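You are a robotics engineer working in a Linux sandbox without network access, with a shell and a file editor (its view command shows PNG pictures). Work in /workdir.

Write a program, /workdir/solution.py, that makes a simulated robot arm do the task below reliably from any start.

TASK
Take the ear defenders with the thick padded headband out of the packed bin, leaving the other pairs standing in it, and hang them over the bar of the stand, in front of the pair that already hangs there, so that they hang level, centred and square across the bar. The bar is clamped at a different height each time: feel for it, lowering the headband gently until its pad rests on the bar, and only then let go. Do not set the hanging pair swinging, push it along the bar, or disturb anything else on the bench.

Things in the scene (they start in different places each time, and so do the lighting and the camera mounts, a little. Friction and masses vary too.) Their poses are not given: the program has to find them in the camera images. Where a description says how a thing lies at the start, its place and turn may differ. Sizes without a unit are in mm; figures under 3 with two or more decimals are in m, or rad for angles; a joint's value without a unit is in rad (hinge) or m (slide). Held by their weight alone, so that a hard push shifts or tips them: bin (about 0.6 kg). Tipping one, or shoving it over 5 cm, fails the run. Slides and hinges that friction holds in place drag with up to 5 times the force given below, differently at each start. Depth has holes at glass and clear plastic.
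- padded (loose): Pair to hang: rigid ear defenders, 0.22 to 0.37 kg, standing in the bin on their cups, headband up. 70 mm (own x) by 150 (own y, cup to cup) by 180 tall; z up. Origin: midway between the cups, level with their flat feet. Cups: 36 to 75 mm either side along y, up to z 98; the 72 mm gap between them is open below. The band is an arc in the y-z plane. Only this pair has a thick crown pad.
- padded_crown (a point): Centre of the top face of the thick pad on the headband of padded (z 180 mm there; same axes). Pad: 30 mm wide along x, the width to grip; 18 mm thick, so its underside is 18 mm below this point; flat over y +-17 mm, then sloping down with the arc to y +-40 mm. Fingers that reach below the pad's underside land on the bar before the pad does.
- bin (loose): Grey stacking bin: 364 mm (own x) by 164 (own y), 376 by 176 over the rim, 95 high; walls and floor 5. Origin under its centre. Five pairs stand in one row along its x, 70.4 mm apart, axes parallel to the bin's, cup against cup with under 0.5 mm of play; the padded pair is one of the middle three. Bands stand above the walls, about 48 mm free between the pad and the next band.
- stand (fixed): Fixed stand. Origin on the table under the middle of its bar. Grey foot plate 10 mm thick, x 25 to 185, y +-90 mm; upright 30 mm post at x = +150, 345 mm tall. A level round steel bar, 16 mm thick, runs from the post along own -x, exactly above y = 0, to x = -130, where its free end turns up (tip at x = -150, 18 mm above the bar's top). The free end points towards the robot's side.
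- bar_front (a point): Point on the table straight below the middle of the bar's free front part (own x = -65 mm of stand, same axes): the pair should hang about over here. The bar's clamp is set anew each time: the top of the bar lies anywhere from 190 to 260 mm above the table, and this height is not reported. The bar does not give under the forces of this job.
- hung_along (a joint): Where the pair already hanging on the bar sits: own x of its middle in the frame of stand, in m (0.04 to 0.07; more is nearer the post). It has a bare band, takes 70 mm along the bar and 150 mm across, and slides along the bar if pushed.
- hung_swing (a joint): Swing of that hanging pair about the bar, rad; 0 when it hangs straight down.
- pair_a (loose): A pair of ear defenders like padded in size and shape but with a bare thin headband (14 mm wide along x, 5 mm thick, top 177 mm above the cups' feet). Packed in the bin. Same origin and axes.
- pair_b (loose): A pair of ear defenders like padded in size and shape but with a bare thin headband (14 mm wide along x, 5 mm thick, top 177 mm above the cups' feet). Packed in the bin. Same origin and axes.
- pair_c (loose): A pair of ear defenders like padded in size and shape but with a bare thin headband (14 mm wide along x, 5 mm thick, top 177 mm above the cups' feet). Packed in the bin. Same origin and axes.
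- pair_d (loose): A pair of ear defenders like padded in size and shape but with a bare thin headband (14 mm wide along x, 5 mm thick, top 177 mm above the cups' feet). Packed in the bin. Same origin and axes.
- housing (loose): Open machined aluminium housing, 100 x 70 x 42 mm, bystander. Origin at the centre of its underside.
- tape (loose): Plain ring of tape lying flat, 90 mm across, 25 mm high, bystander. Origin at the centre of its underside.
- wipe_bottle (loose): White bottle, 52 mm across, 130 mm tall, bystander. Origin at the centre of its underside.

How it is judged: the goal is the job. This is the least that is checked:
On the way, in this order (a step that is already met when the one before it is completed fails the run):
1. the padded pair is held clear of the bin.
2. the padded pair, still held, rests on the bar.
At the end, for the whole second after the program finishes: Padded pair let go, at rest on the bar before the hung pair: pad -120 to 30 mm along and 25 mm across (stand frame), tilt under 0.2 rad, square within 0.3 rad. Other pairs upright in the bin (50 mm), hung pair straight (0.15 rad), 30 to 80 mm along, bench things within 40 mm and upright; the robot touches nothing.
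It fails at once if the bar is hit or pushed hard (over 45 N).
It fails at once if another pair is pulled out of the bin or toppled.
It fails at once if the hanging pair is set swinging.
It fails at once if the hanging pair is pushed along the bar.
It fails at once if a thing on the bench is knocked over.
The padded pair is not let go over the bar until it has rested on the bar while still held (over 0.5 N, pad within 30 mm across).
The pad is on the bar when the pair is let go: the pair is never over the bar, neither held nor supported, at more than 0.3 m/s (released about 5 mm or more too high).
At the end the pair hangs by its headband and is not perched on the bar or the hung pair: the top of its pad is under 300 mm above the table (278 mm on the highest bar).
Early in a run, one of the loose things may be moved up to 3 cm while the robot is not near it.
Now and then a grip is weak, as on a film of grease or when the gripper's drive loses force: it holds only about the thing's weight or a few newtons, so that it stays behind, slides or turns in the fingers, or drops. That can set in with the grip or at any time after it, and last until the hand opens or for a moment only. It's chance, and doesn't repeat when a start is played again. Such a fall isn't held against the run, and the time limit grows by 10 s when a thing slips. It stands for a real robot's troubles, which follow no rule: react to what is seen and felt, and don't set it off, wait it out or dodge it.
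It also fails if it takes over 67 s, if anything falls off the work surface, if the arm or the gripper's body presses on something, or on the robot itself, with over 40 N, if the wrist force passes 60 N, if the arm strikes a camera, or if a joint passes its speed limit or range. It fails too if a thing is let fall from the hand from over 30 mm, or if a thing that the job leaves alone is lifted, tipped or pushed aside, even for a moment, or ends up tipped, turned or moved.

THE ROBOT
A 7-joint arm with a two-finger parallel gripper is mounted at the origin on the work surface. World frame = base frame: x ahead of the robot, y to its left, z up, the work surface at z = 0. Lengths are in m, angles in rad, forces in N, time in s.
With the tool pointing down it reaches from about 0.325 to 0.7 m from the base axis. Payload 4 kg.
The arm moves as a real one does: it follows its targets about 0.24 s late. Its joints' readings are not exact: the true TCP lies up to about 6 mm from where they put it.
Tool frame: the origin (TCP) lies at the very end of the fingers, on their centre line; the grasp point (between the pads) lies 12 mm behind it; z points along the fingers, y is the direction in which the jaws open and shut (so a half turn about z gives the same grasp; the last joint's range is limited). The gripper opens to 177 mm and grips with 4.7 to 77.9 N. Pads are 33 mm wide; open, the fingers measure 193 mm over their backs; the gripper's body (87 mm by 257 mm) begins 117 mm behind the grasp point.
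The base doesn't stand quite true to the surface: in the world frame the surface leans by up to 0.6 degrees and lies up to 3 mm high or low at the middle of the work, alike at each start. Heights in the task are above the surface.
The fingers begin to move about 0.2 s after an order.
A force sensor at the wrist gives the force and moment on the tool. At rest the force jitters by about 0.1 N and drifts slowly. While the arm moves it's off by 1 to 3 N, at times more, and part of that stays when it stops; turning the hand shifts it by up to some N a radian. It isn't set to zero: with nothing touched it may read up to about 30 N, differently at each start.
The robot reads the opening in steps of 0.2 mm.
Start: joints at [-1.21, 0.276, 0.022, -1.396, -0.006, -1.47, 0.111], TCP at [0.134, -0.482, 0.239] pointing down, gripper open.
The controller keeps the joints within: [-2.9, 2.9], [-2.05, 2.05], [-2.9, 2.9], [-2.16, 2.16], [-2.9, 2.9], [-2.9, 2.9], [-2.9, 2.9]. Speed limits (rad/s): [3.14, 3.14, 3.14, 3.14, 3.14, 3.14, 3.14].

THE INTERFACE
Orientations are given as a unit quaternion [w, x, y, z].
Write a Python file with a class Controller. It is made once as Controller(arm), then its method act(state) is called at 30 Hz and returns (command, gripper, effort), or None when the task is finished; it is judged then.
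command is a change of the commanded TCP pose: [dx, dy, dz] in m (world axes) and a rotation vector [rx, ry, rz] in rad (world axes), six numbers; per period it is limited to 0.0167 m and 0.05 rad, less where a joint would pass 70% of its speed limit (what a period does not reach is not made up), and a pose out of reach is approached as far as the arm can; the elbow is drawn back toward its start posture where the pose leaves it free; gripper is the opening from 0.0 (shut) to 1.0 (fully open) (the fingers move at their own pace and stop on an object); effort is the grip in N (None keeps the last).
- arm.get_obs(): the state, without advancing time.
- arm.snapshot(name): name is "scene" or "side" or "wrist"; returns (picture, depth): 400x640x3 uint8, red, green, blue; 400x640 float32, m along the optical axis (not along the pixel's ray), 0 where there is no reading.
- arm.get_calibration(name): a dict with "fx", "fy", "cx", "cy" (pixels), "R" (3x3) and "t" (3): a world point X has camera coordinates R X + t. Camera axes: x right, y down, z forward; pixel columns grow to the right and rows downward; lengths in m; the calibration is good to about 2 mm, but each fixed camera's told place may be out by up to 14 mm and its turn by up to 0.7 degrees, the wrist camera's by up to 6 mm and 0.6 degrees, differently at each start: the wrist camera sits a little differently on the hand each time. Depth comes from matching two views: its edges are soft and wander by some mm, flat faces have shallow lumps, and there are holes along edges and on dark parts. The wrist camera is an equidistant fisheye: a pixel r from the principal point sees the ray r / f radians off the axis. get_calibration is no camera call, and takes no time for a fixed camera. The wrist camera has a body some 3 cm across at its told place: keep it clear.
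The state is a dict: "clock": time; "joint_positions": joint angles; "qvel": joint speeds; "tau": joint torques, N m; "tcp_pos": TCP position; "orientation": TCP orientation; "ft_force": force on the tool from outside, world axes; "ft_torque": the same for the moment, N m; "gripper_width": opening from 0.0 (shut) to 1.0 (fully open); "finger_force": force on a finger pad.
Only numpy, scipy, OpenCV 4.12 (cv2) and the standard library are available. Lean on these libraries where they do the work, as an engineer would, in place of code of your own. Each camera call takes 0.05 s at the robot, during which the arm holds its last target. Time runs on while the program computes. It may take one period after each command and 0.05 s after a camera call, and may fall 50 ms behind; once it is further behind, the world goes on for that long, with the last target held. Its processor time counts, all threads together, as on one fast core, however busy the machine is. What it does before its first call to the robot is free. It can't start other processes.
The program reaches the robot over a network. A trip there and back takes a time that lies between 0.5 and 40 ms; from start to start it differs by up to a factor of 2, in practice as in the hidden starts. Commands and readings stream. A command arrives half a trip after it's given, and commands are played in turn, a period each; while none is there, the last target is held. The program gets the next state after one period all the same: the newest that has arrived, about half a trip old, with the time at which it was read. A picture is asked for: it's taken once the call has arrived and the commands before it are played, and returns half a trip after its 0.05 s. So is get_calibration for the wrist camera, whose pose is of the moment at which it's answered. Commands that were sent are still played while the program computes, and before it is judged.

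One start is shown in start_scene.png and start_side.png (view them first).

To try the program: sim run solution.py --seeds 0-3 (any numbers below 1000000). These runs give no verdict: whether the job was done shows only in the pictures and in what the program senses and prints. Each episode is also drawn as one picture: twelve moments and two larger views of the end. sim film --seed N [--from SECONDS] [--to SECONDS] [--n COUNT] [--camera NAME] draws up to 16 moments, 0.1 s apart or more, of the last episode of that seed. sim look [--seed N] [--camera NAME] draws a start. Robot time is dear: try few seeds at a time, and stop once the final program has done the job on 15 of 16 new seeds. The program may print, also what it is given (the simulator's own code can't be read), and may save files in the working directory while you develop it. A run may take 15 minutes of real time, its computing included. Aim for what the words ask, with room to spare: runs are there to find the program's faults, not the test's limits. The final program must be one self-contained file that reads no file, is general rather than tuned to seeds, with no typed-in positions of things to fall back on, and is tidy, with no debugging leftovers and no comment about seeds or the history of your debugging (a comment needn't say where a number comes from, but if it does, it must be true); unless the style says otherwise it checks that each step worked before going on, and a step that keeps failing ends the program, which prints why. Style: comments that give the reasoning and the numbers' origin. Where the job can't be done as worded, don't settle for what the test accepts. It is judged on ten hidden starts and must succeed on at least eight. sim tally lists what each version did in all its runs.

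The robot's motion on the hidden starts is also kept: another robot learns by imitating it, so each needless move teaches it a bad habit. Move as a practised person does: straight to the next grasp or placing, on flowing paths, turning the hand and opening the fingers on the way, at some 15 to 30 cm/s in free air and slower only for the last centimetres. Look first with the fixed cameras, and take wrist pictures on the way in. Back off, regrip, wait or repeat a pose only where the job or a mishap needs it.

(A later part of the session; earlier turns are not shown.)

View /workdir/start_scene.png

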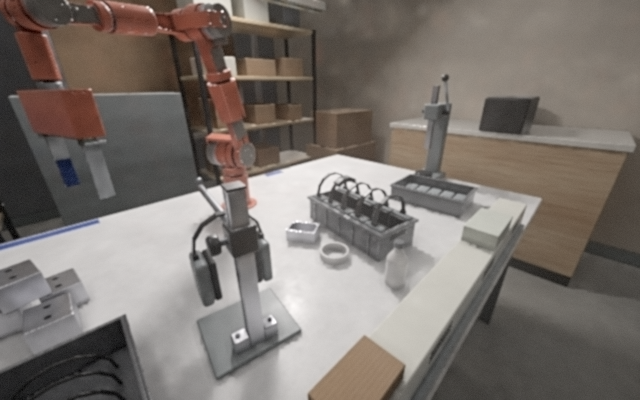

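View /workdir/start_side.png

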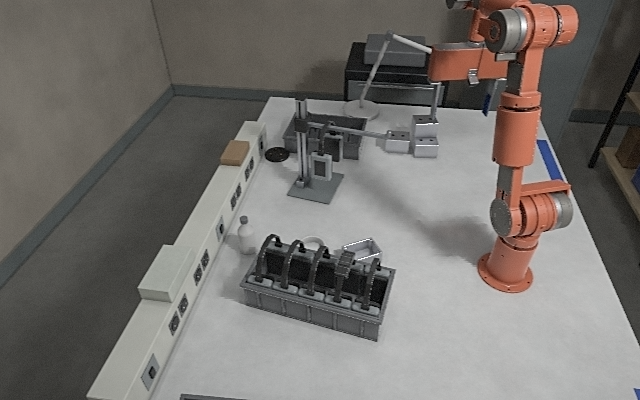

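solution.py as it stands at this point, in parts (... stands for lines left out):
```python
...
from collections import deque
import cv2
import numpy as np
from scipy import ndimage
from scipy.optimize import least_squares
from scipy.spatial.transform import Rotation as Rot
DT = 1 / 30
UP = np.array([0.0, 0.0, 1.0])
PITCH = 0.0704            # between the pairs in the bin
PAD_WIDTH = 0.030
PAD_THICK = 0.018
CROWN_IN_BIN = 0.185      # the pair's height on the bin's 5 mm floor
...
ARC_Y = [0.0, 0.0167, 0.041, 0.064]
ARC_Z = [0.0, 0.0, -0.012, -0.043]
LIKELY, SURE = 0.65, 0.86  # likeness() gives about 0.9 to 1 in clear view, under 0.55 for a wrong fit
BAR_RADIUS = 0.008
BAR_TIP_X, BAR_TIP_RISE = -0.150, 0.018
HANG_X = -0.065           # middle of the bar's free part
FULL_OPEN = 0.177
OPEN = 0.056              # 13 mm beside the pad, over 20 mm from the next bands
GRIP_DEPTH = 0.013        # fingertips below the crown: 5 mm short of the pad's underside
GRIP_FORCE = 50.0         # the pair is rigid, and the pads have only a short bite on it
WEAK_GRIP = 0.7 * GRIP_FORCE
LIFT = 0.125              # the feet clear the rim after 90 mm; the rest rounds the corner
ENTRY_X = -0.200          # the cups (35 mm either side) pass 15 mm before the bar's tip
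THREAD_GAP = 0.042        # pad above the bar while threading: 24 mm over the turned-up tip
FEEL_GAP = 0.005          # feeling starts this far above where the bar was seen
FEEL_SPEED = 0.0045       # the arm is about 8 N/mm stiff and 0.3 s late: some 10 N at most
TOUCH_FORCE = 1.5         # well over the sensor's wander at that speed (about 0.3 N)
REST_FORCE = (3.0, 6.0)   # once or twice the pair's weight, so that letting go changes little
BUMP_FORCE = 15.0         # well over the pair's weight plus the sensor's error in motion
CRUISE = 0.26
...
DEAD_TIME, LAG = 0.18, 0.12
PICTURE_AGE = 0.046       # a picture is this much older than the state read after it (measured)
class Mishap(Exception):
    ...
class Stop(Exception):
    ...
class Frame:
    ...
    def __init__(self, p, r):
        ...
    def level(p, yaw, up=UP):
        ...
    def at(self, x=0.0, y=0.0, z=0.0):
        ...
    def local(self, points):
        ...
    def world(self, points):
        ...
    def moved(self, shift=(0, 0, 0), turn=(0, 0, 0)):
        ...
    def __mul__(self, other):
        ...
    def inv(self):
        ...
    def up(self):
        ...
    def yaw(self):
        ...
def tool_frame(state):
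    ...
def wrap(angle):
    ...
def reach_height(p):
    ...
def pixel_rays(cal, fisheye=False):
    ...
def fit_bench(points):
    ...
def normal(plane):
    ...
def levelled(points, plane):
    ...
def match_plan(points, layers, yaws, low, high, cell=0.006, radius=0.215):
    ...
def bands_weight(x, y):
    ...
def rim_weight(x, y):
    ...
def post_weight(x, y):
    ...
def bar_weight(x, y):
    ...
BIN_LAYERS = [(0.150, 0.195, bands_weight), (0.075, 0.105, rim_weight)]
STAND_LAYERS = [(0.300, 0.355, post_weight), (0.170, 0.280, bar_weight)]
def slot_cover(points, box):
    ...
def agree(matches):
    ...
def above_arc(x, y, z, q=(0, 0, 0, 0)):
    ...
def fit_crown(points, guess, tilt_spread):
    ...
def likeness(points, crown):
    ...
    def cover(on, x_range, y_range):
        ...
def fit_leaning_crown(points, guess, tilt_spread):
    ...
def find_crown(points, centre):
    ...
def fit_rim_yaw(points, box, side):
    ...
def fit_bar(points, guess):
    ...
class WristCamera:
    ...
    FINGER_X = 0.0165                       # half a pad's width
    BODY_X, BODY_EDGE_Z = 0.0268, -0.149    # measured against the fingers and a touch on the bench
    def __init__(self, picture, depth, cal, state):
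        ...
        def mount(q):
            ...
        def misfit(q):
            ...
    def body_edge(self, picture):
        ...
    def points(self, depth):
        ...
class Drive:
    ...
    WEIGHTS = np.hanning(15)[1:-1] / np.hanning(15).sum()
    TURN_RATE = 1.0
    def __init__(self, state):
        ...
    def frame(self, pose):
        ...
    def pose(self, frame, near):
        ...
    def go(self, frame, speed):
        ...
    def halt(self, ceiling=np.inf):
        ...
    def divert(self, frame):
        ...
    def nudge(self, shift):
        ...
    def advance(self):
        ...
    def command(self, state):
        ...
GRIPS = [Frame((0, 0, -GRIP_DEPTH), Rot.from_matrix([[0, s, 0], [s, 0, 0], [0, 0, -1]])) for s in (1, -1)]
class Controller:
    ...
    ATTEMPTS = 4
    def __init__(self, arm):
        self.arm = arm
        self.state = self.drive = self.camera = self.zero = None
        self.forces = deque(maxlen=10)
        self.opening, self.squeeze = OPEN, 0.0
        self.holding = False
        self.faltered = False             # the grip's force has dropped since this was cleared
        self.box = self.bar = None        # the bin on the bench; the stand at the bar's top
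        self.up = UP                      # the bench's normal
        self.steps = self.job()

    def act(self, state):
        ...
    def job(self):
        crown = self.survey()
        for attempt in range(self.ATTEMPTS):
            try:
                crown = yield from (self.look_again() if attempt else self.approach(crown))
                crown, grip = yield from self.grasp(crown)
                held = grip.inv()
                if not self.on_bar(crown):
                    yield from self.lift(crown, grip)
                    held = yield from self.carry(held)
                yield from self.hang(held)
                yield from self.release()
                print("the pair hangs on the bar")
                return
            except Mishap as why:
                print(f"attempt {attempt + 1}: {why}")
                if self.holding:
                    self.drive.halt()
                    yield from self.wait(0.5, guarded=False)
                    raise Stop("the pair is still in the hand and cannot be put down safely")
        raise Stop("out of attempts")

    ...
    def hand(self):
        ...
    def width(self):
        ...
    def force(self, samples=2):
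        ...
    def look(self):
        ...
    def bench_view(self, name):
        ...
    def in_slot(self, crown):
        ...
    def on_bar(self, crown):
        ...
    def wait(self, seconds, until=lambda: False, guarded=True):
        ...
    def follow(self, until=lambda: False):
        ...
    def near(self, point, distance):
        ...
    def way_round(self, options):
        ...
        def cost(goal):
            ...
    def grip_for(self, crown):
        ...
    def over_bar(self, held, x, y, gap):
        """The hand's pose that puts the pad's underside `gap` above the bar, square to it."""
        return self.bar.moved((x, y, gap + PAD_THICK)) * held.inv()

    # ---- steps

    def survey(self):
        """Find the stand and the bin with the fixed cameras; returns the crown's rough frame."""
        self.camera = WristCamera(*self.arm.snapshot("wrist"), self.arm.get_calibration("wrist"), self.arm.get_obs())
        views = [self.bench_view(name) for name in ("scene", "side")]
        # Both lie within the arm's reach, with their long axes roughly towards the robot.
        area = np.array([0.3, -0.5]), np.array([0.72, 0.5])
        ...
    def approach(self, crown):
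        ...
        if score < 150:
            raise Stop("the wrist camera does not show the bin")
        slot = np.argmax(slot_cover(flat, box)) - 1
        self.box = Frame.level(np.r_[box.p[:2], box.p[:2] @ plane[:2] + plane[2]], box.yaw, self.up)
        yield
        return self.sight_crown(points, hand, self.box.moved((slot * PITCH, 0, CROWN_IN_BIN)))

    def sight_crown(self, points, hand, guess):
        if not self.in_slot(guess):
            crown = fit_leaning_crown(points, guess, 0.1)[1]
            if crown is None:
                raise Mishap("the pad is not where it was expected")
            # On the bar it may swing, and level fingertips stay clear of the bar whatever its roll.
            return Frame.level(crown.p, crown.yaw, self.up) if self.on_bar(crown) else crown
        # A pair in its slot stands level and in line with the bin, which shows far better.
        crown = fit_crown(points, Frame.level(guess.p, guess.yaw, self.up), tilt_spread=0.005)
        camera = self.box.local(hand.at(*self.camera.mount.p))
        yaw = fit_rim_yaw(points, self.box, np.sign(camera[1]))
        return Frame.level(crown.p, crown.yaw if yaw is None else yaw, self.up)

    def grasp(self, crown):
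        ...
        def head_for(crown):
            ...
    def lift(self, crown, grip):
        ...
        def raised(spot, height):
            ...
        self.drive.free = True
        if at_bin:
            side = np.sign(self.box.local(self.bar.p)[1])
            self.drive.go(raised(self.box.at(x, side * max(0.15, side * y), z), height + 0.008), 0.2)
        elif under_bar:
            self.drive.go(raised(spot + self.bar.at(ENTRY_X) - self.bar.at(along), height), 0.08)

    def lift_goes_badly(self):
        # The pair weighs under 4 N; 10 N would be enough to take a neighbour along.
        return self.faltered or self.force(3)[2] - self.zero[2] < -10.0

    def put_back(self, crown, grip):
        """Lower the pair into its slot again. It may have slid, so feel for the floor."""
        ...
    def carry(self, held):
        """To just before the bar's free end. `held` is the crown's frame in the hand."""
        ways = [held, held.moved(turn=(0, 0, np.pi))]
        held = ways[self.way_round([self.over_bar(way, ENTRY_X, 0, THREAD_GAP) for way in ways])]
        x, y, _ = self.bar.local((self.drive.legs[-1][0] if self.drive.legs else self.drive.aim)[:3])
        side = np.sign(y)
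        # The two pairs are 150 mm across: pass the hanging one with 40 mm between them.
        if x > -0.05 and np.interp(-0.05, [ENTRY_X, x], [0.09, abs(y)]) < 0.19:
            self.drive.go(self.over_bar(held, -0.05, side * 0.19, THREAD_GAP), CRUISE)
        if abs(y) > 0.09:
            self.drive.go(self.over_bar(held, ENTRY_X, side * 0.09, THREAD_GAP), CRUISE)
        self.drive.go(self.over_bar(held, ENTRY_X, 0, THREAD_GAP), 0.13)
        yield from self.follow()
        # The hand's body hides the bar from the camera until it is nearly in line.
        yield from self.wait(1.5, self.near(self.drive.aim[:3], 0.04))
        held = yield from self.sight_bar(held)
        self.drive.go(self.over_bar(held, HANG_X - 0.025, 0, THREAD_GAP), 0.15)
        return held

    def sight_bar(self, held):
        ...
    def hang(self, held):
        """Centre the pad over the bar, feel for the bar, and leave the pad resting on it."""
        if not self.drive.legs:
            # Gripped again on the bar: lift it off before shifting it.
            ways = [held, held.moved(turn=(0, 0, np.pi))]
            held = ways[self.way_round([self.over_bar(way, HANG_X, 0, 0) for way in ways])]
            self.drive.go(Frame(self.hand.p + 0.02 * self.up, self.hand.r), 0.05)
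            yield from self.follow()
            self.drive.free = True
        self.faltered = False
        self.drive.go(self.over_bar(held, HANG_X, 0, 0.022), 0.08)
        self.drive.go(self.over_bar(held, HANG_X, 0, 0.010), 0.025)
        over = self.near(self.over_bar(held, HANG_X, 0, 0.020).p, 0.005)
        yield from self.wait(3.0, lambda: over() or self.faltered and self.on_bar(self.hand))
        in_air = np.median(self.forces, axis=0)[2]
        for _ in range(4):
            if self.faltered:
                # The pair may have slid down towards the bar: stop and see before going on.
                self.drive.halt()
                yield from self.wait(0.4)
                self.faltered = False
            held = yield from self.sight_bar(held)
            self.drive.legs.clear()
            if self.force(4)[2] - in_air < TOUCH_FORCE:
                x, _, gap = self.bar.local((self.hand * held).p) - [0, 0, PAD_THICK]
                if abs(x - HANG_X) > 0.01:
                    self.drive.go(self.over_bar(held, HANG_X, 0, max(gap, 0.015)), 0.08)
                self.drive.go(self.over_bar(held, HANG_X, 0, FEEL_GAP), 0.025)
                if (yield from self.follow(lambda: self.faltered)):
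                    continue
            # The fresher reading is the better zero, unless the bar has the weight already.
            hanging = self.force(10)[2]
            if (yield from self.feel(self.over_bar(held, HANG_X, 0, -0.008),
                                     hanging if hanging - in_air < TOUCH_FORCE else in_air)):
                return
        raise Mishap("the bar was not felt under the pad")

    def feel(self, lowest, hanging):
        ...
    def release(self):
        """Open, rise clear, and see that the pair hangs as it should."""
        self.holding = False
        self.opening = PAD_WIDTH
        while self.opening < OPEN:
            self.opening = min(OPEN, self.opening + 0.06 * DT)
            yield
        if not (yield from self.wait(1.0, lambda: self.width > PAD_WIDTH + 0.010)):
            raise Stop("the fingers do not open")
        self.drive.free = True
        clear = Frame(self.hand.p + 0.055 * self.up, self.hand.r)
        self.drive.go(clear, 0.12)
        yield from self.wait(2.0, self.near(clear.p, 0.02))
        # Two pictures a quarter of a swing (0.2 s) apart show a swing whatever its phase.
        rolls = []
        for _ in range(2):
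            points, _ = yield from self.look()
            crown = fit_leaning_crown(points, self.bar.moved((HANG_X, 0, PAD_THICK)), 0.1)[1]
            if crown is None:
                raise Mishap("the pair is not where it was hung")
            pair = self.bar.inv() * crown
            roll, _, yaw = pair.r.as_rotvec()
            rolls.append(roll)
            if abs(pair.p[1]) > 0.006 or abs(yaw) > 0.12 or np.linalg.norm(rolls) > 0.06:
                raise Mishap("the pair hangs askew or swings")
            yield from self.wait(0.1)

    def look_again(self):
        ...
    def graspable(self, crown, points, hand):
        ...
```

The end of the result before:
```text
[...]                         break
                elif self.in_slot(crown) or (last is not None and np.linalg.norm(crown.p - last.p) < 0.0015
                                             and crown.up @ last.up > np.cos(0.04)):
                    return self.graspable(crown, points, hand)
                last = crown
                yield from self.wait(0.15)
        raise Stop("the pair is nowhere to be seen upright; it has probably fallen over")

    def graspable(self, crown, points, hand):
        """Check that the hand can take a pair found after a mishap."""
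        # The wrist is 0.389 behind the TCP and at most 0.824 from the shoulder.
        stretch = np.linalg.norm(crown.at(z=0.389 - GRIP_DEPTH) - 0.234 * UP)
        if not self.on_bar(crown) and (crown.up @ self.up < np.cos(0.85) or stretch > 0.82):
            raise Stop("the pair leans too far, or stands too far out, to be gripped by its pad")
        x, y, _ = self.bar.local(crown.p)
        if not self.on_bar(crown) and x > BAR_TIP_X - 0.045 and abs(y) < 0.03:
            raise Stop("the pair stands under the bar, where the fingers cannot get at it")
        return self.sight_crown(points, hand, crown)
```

```bash
cd /workdir; python3 - <<'E'
s=open('solution.py').read()
def rep(a,b):
    global s
    assert s.count(a)==1,a
    s=s.replace(a,b)
rep('''                held = grip.inv()
                if not self.on_bar(crown):
                    yield from self.lift(crown, grip)
                    held = yield from self.carry(held)
''','''                held = self.square_to_bar(grip.inv())
                if self.on_bar(crown):
                    yield from self.lift_off_bar()
                else:
                    yield from self.lift(crown, grip)
                    held = yield from self.carry(held)
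''')
rep('''                print("the pair hangs on the bar")
''','')
rep('''        ways = [held, held.moved(turn=(0, 0, np.pi))]
        held = ways[self.way_round([self.over_bar(way, ENTRY_X, 0, THREAD_GAP) for way in ways])]
''','')
rep('''        """To just before the bar's free end. `held` is the crown's frame in the hand."""''','''        """Round the bar's free end and, once the bar has been sighted, in over its tip."""''')
a=s.index("        if not self.drive.legs:\n            # Gripped again");b=s.index("        self.faltered = False\n        self.drive.go(self.over_bar(held, HANG_X, 0, 0.022)")
s=s[:a]+s[b:]
rep('''    def lift_goes_badly(self):''','''    def lift_off_bar(self):
        """A pair gripped again on the bar is lifted off it before it is shifted."""
        self.drive.go(Frame(self.hand.p + 0.02 * self.up, self.hand.r), 0.05)
        yield from self.follow()
        self.drive.free = True

    def lift_goes_badly(self):''')
rep('''        """The hand's pose that puts the pad's underside `gap` above the bar, square to it."""
        return self.bar.moved((x, y, gap + PAD_THICK)) * held.inv()
''','''        """The hand's pose that puts the pad's underside `gap` above the bar, square to it.

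        `held` is the crown's frame in the hand.
        """
        return self.bar.moved((x, y, gap + PAD_THICK)) * held.inv()

    def square_to_bar(self, held):
        """The pair is the same both ways round: choose the way that suits the wrist at the bar."""
        ways = [held, held.moved(turn=(0, 0, np.pi))]
        return ways[self.way_round([self.over_bar(way, ENTRY_X, 0, THREAD_GAP) for way in ways])]
''')
rep("self.near(self.over_bar(held, HANG_X, 0, 0.020).p, 0.005)","self.near(self.over_bar(held, HANG_X, 0, 0.014).p, 0.010)")
rep('''        rolls = []
        for _ in range(2):
            points, _''','''        rolls = []
        for pause in (0.0, 0.1):
            yield from self.wait(pause)
            points, _''')
rep('''            yield from self.wait(0.1)

    def look_again''','''        print(f"hung {pair.p[0] * 1000:.0f} mm along the bar, {pair.p[1] * 1000:.1f} mm across, "
              f"tilt {roll:.3f} rad, turn {yaw:.3f} rad")

    def look_again''')
rep('''    def sight_crown(self, points, hand, guess):
''','''    def sight_crown(self, points, hand, guess):
        """The frame in which to grip the pad, from a wrist picture and a guess."""
''')
open('solution.py','w').write(s)
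E
python3 -m pyflakes solution.py 2>/dev/null; awk 'length>120' solution.py; sim run solution.py --seeds 100-107 | tee f1.txt
```

```text
seed 100: ran (17.5 s, 0.37 s of it while the program computed)
  peaks (forces smoothed over 0.04 s; joint_speed as a share of its limit): {'wrist_N': 4.03, 'joint_speed': 0.27}
  printed:
    hung -66 mm along the bar, -0.7 mm across, tilt 0.012 rad, turn -0.003 rad
seed 101: ran (15.97 s, 0.34 s of it while the program computed)
  peaks (forces smoothed over 0.04 s; joint_speed as a share of its limit): {'wrist_N': 5.34, 'joint_speed': 0.24}
  printed:
    hung -66 mm along the bar, -0.6 mm across, tilt 0.008 rad, turn -0.008 rad
seed 102: ran (16.67 s, 0.18 s of it while the program computed)
  peaks (forces smoothed over 0.04 s; joint_speed as a share of its limit): {'wrist_N': 3.19, 'joint_speed': 0.28}
  printed:
    hung -66 mm along the bar, -0.2 mm across, tilt 0.006 rad, turn -0.009 rad
seed 103: ran (16.02 s, 0.23 s of it while the program computed)
  peaks (forces smoothed over 0.04 s; joint_speed as a share of its limit): {'wrist_N': 8.06, 'joint_speed': 0.29}
  printed:
    hung -65 mm along the bar, 0.1 mm across, tilt -0.003 rad, turn -0.003 rad
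seed 104: ran (16.93 s, 0.33 s of it while the program computed)
  peaks (forces smoothed over 0.04 s; joint_speed as a share of its limit): {'wrist_N': 3.71, 'joint_speed': 0.27}
  printed:
    hung -66 mm along the bar, -0.1 mm across, tilt 0.004 rad, turn 0.001 rad
seed 105: ran (17.22 s, 0.1 s of it while the program computed)
  peaks (forces smoothed over 0.04 s; joint_speed as a share of its limit): {'wrist_N': 4.3, 'joint_speed': 0.26}
  printed:
    hung -65 mm along the bar, 0.5 mm across, tilt -0.003 rad, turn 0.008 rad
seed 106: ran (15.37 s, 0.07 s of it while the program computed)
  peaks (forces smoothed over 0.04 s; joint_speed as a share of its limit): {'wrist_N': 7.64, 'joint_speed': 0.24}
  printed:
    hung -65 mm along the bar, -0.1 mm across, tilt 0.000 rad, turn -0.002 rad
seed 107: ran (16.71 s, 0.24 s of it while the program computed)
  peaks (forces smoothed over 0.04 s; joint_speed as a share of its limit): {'wrist_N': 3.81, 'joint_speed': 0.26}
  printed:
    hung -65 mm along the bar, -0.5 mm across, tilt 0.005 rad, turn -0.007 rad
seed 100 drawn, picture: /workdir/pics/film_61_100.png
seed 101 drawn, picture: /workdir/pics/film_61_101.png
seed 102 drawn, picture: /workdir/pics/film_61_102.png
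seed 103 drawn, picture: /workdir/pics/film_61_103.png
seed 104 drawn, picture: /workdir/pics/film_61_104.png
seed 105 drawn, picture: /workdir/pics/film_61_105.png
seed 106 drawn, picture: /workdir/pics/film_61_106.png
seed 107 drawn, picture: /workdir/pics/film_61_107.png
8 run
```

```bash
cd /workdir; sim run solution.py --seeds 108-115 | tee f2.txt | grep -v drawn; python3 - <<'E'
import cv2,re,numpy as np
fs=re.findall(r'picture: (\S+)',open('f1.txt').read()+open('f2.txt').read())
t=[]
for f in fs:
    im=cv2.imread(f)[675:,600:];im=cv2.resize(im[70:440,100:500],None,fx=1.15,fy=1.15);cv2.putText(im,f[-7:-4],(5,25),0,.8,(0,255,255),2);t.append(im)
cv2.imwrite('pics/ends.png',np.vstack([np.hstack(t[i:i+4]) for i in range(0,16,4)]))
E
sim tally | tail -25
```

View /workdir/pics/ends.png

```text
seed 108: ran (17.72 s, 0.35 s of it while the program computed)
  peaks (forces smoothed over 0.04 s; joint_speed as a share of its limit): {'wrist_N': 3.97, 'joint_speed': 0.25}
  printed:
    hung -66 mm along the bar, -0.2 mm across, tilt 0.002 rad, turn 0.003 rad
seed 109: ran (16.12 s, 0.28 s of it while the program computed)
  peaks (forces smoothed over 0.04 s; joint_speed as a share of its limit): {'wrist_N': 8.38, 'joint_speed': 0.27}
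  printed:
    hung -66 mm along the bar, -1.0 mm across, tilt 0.013 rad, turn -0.005 rad
seed 110: ran (15.44 s, 0.11 s of it while the program computed)
  peaks (forces smoothed over 0.04 s; joint_speed as a share of its limit): {'wrist_N': 5.92, 'joint_speed': 0.23}
  printed:
    hung -65 mm along the bar, -0.5 mm across, tilt 0.004 rad, turn -0.009 rad
seed 111: ran (16.72 s, 0.16 s of it while the program computed)
  peaks (forces smoothed over 0.04 s; joint_speed as a share of its limit): {'wrist_N': 2.96, 'joint_speed': 0.26}
  printed:
    hung -65 mm along the bar, -0.2 mm across, tilt -0.001 rad, turn 0.010 rad
seed 112: ran (16.84 s, 0.17 s of it while the program computed)
  peaks (forces smoothed over 0.04 s; joint_speed as a share of its limit): {'wrist_N': 3.99, 'joint_speed': 0.3}
  printed:
    hung -65 mm along the bar, -0.1 mm across, tilt 0.004 rad, turn -0.014 rad
seed 113: ran (15.81 s, 0.3 s of it while the program computed)
  peaks (forces smoothed over 0.04 s; joint_speed as a share of its limit): {'wrist_N': 3.99, 'joint_speed': 0.25}
  printed:
    hung -66 mm along the bar, -0.3 mm across, tilt -0.003 rad, turn -0.003 rad
seed 114: ran (15.96 s, 0.37 s of it while the program computed)
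  peaks (forces smoothed over 0.04 s; joint_speed as a share of its limit): {'wrist_N': 6.76, 'joint_speed': 0.22}
  printed:
    hung -65 mm along the bar, -0.6 mm across, tilt 0.004 rad, turn -0.001 rad
seed 115: ran (16.24 s, 0.16 s of it while the program computed)
  peaks (forces smoothed over 0.04 s; joint_speed as a share of its limit): {'wrist_N': 5.74, 'joint_speed': 0.22}
  printed:
    hung -65 mm along the bar, -0.9 mm across, tilt 0.008 rad, turn -0.009 rad
8 run
versions 1-7: 35 runs
version 8, inj.py: 1 runs, on seeds 21; peak wrist force 5 N, highest fall 57 mm, largest shift of a thing to be left alone 46 mm
version 9, inj.py: 1 runs, on seeds 22; peak wrist force 7 N, highest fall 8 mm, largest shift of a thing to be left alone 1 mm
version 10, inj.py: 1 runs, on seeds 22; peak wrist force 4 N, highest fall 11 mm, largest shift of a thing to be left alone 0 mm
version 11, inj.py: 1 runs, on seeds 23; peak wrist force 4 N, highest fall 1 mm, largest shift of a thing to be left alone 0 mm
version 12, inj.py: 1 runs, on seeds 24; peak wrist force 7 N, highest fall 92 mm, largest shift of a thing to be left alone 0 mm
version 13, inj.py: 1 runs, on seeds 25; peak wrist force 6 N, highest fall 16 mm, largest shift of a thing to be left alone 2 mm
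version 14, dev.py: 6 runs, on seeds 30-35; peak wrist force 8 N, highest fall 0 mm, largest shift of a thing to be left alone 1 mm
version 15, inj.py: 1 runs, on seeds 25; peak wrist force 44 N, highest fall 14 mm, largest shift of a thing to be left alone 2 mm
version 16, inj.py: 1 runs, on seeds 26; peak wrist force 6 N, highest fall 0 mm, largest shift of a thing to be left alone 0 mm
version 17, inj.py: 2 runs, on seeds 27-28; peak wrist force 7 N, highest fall 76 mm, largest shift of a thing to be left alone 30 mm
version 18, inj.py: 2 runs, on seeds 7,25; peak wrist force 9 N, highest fall 21 mm, largest shift of a thing to be left alone 6 mm
version 19, solution.py as it stands: 16 runs, on seeds 100-115; peak wrist force 8 N, highest fall 0 mm, largest shift of a thing to be left alone 1 mm
```

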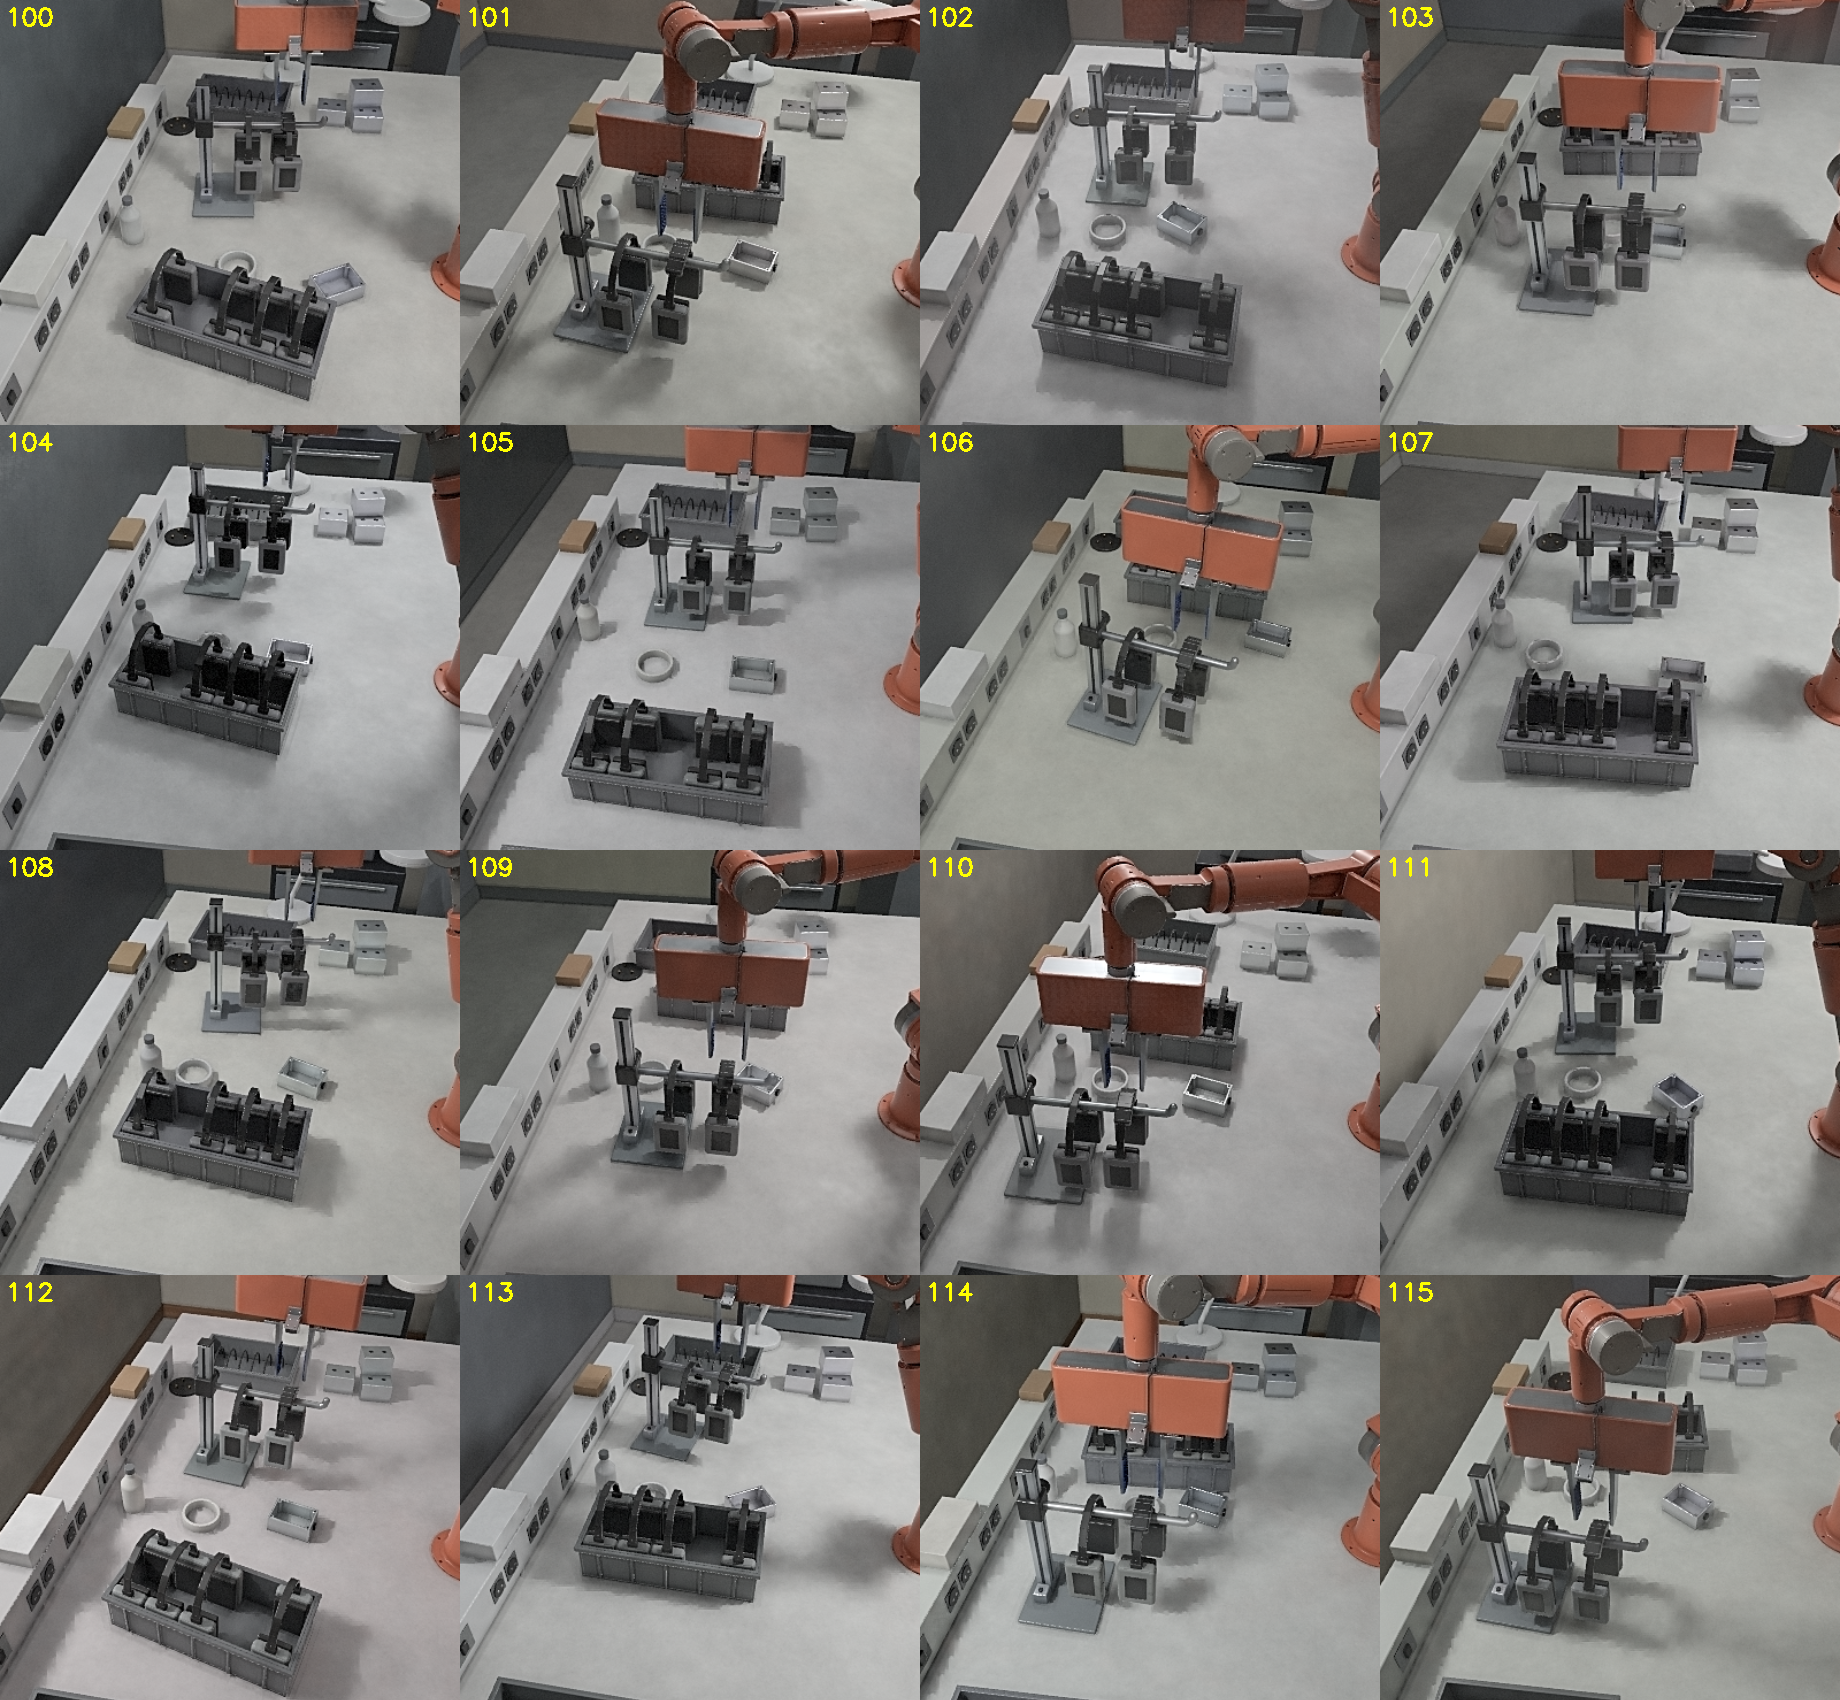

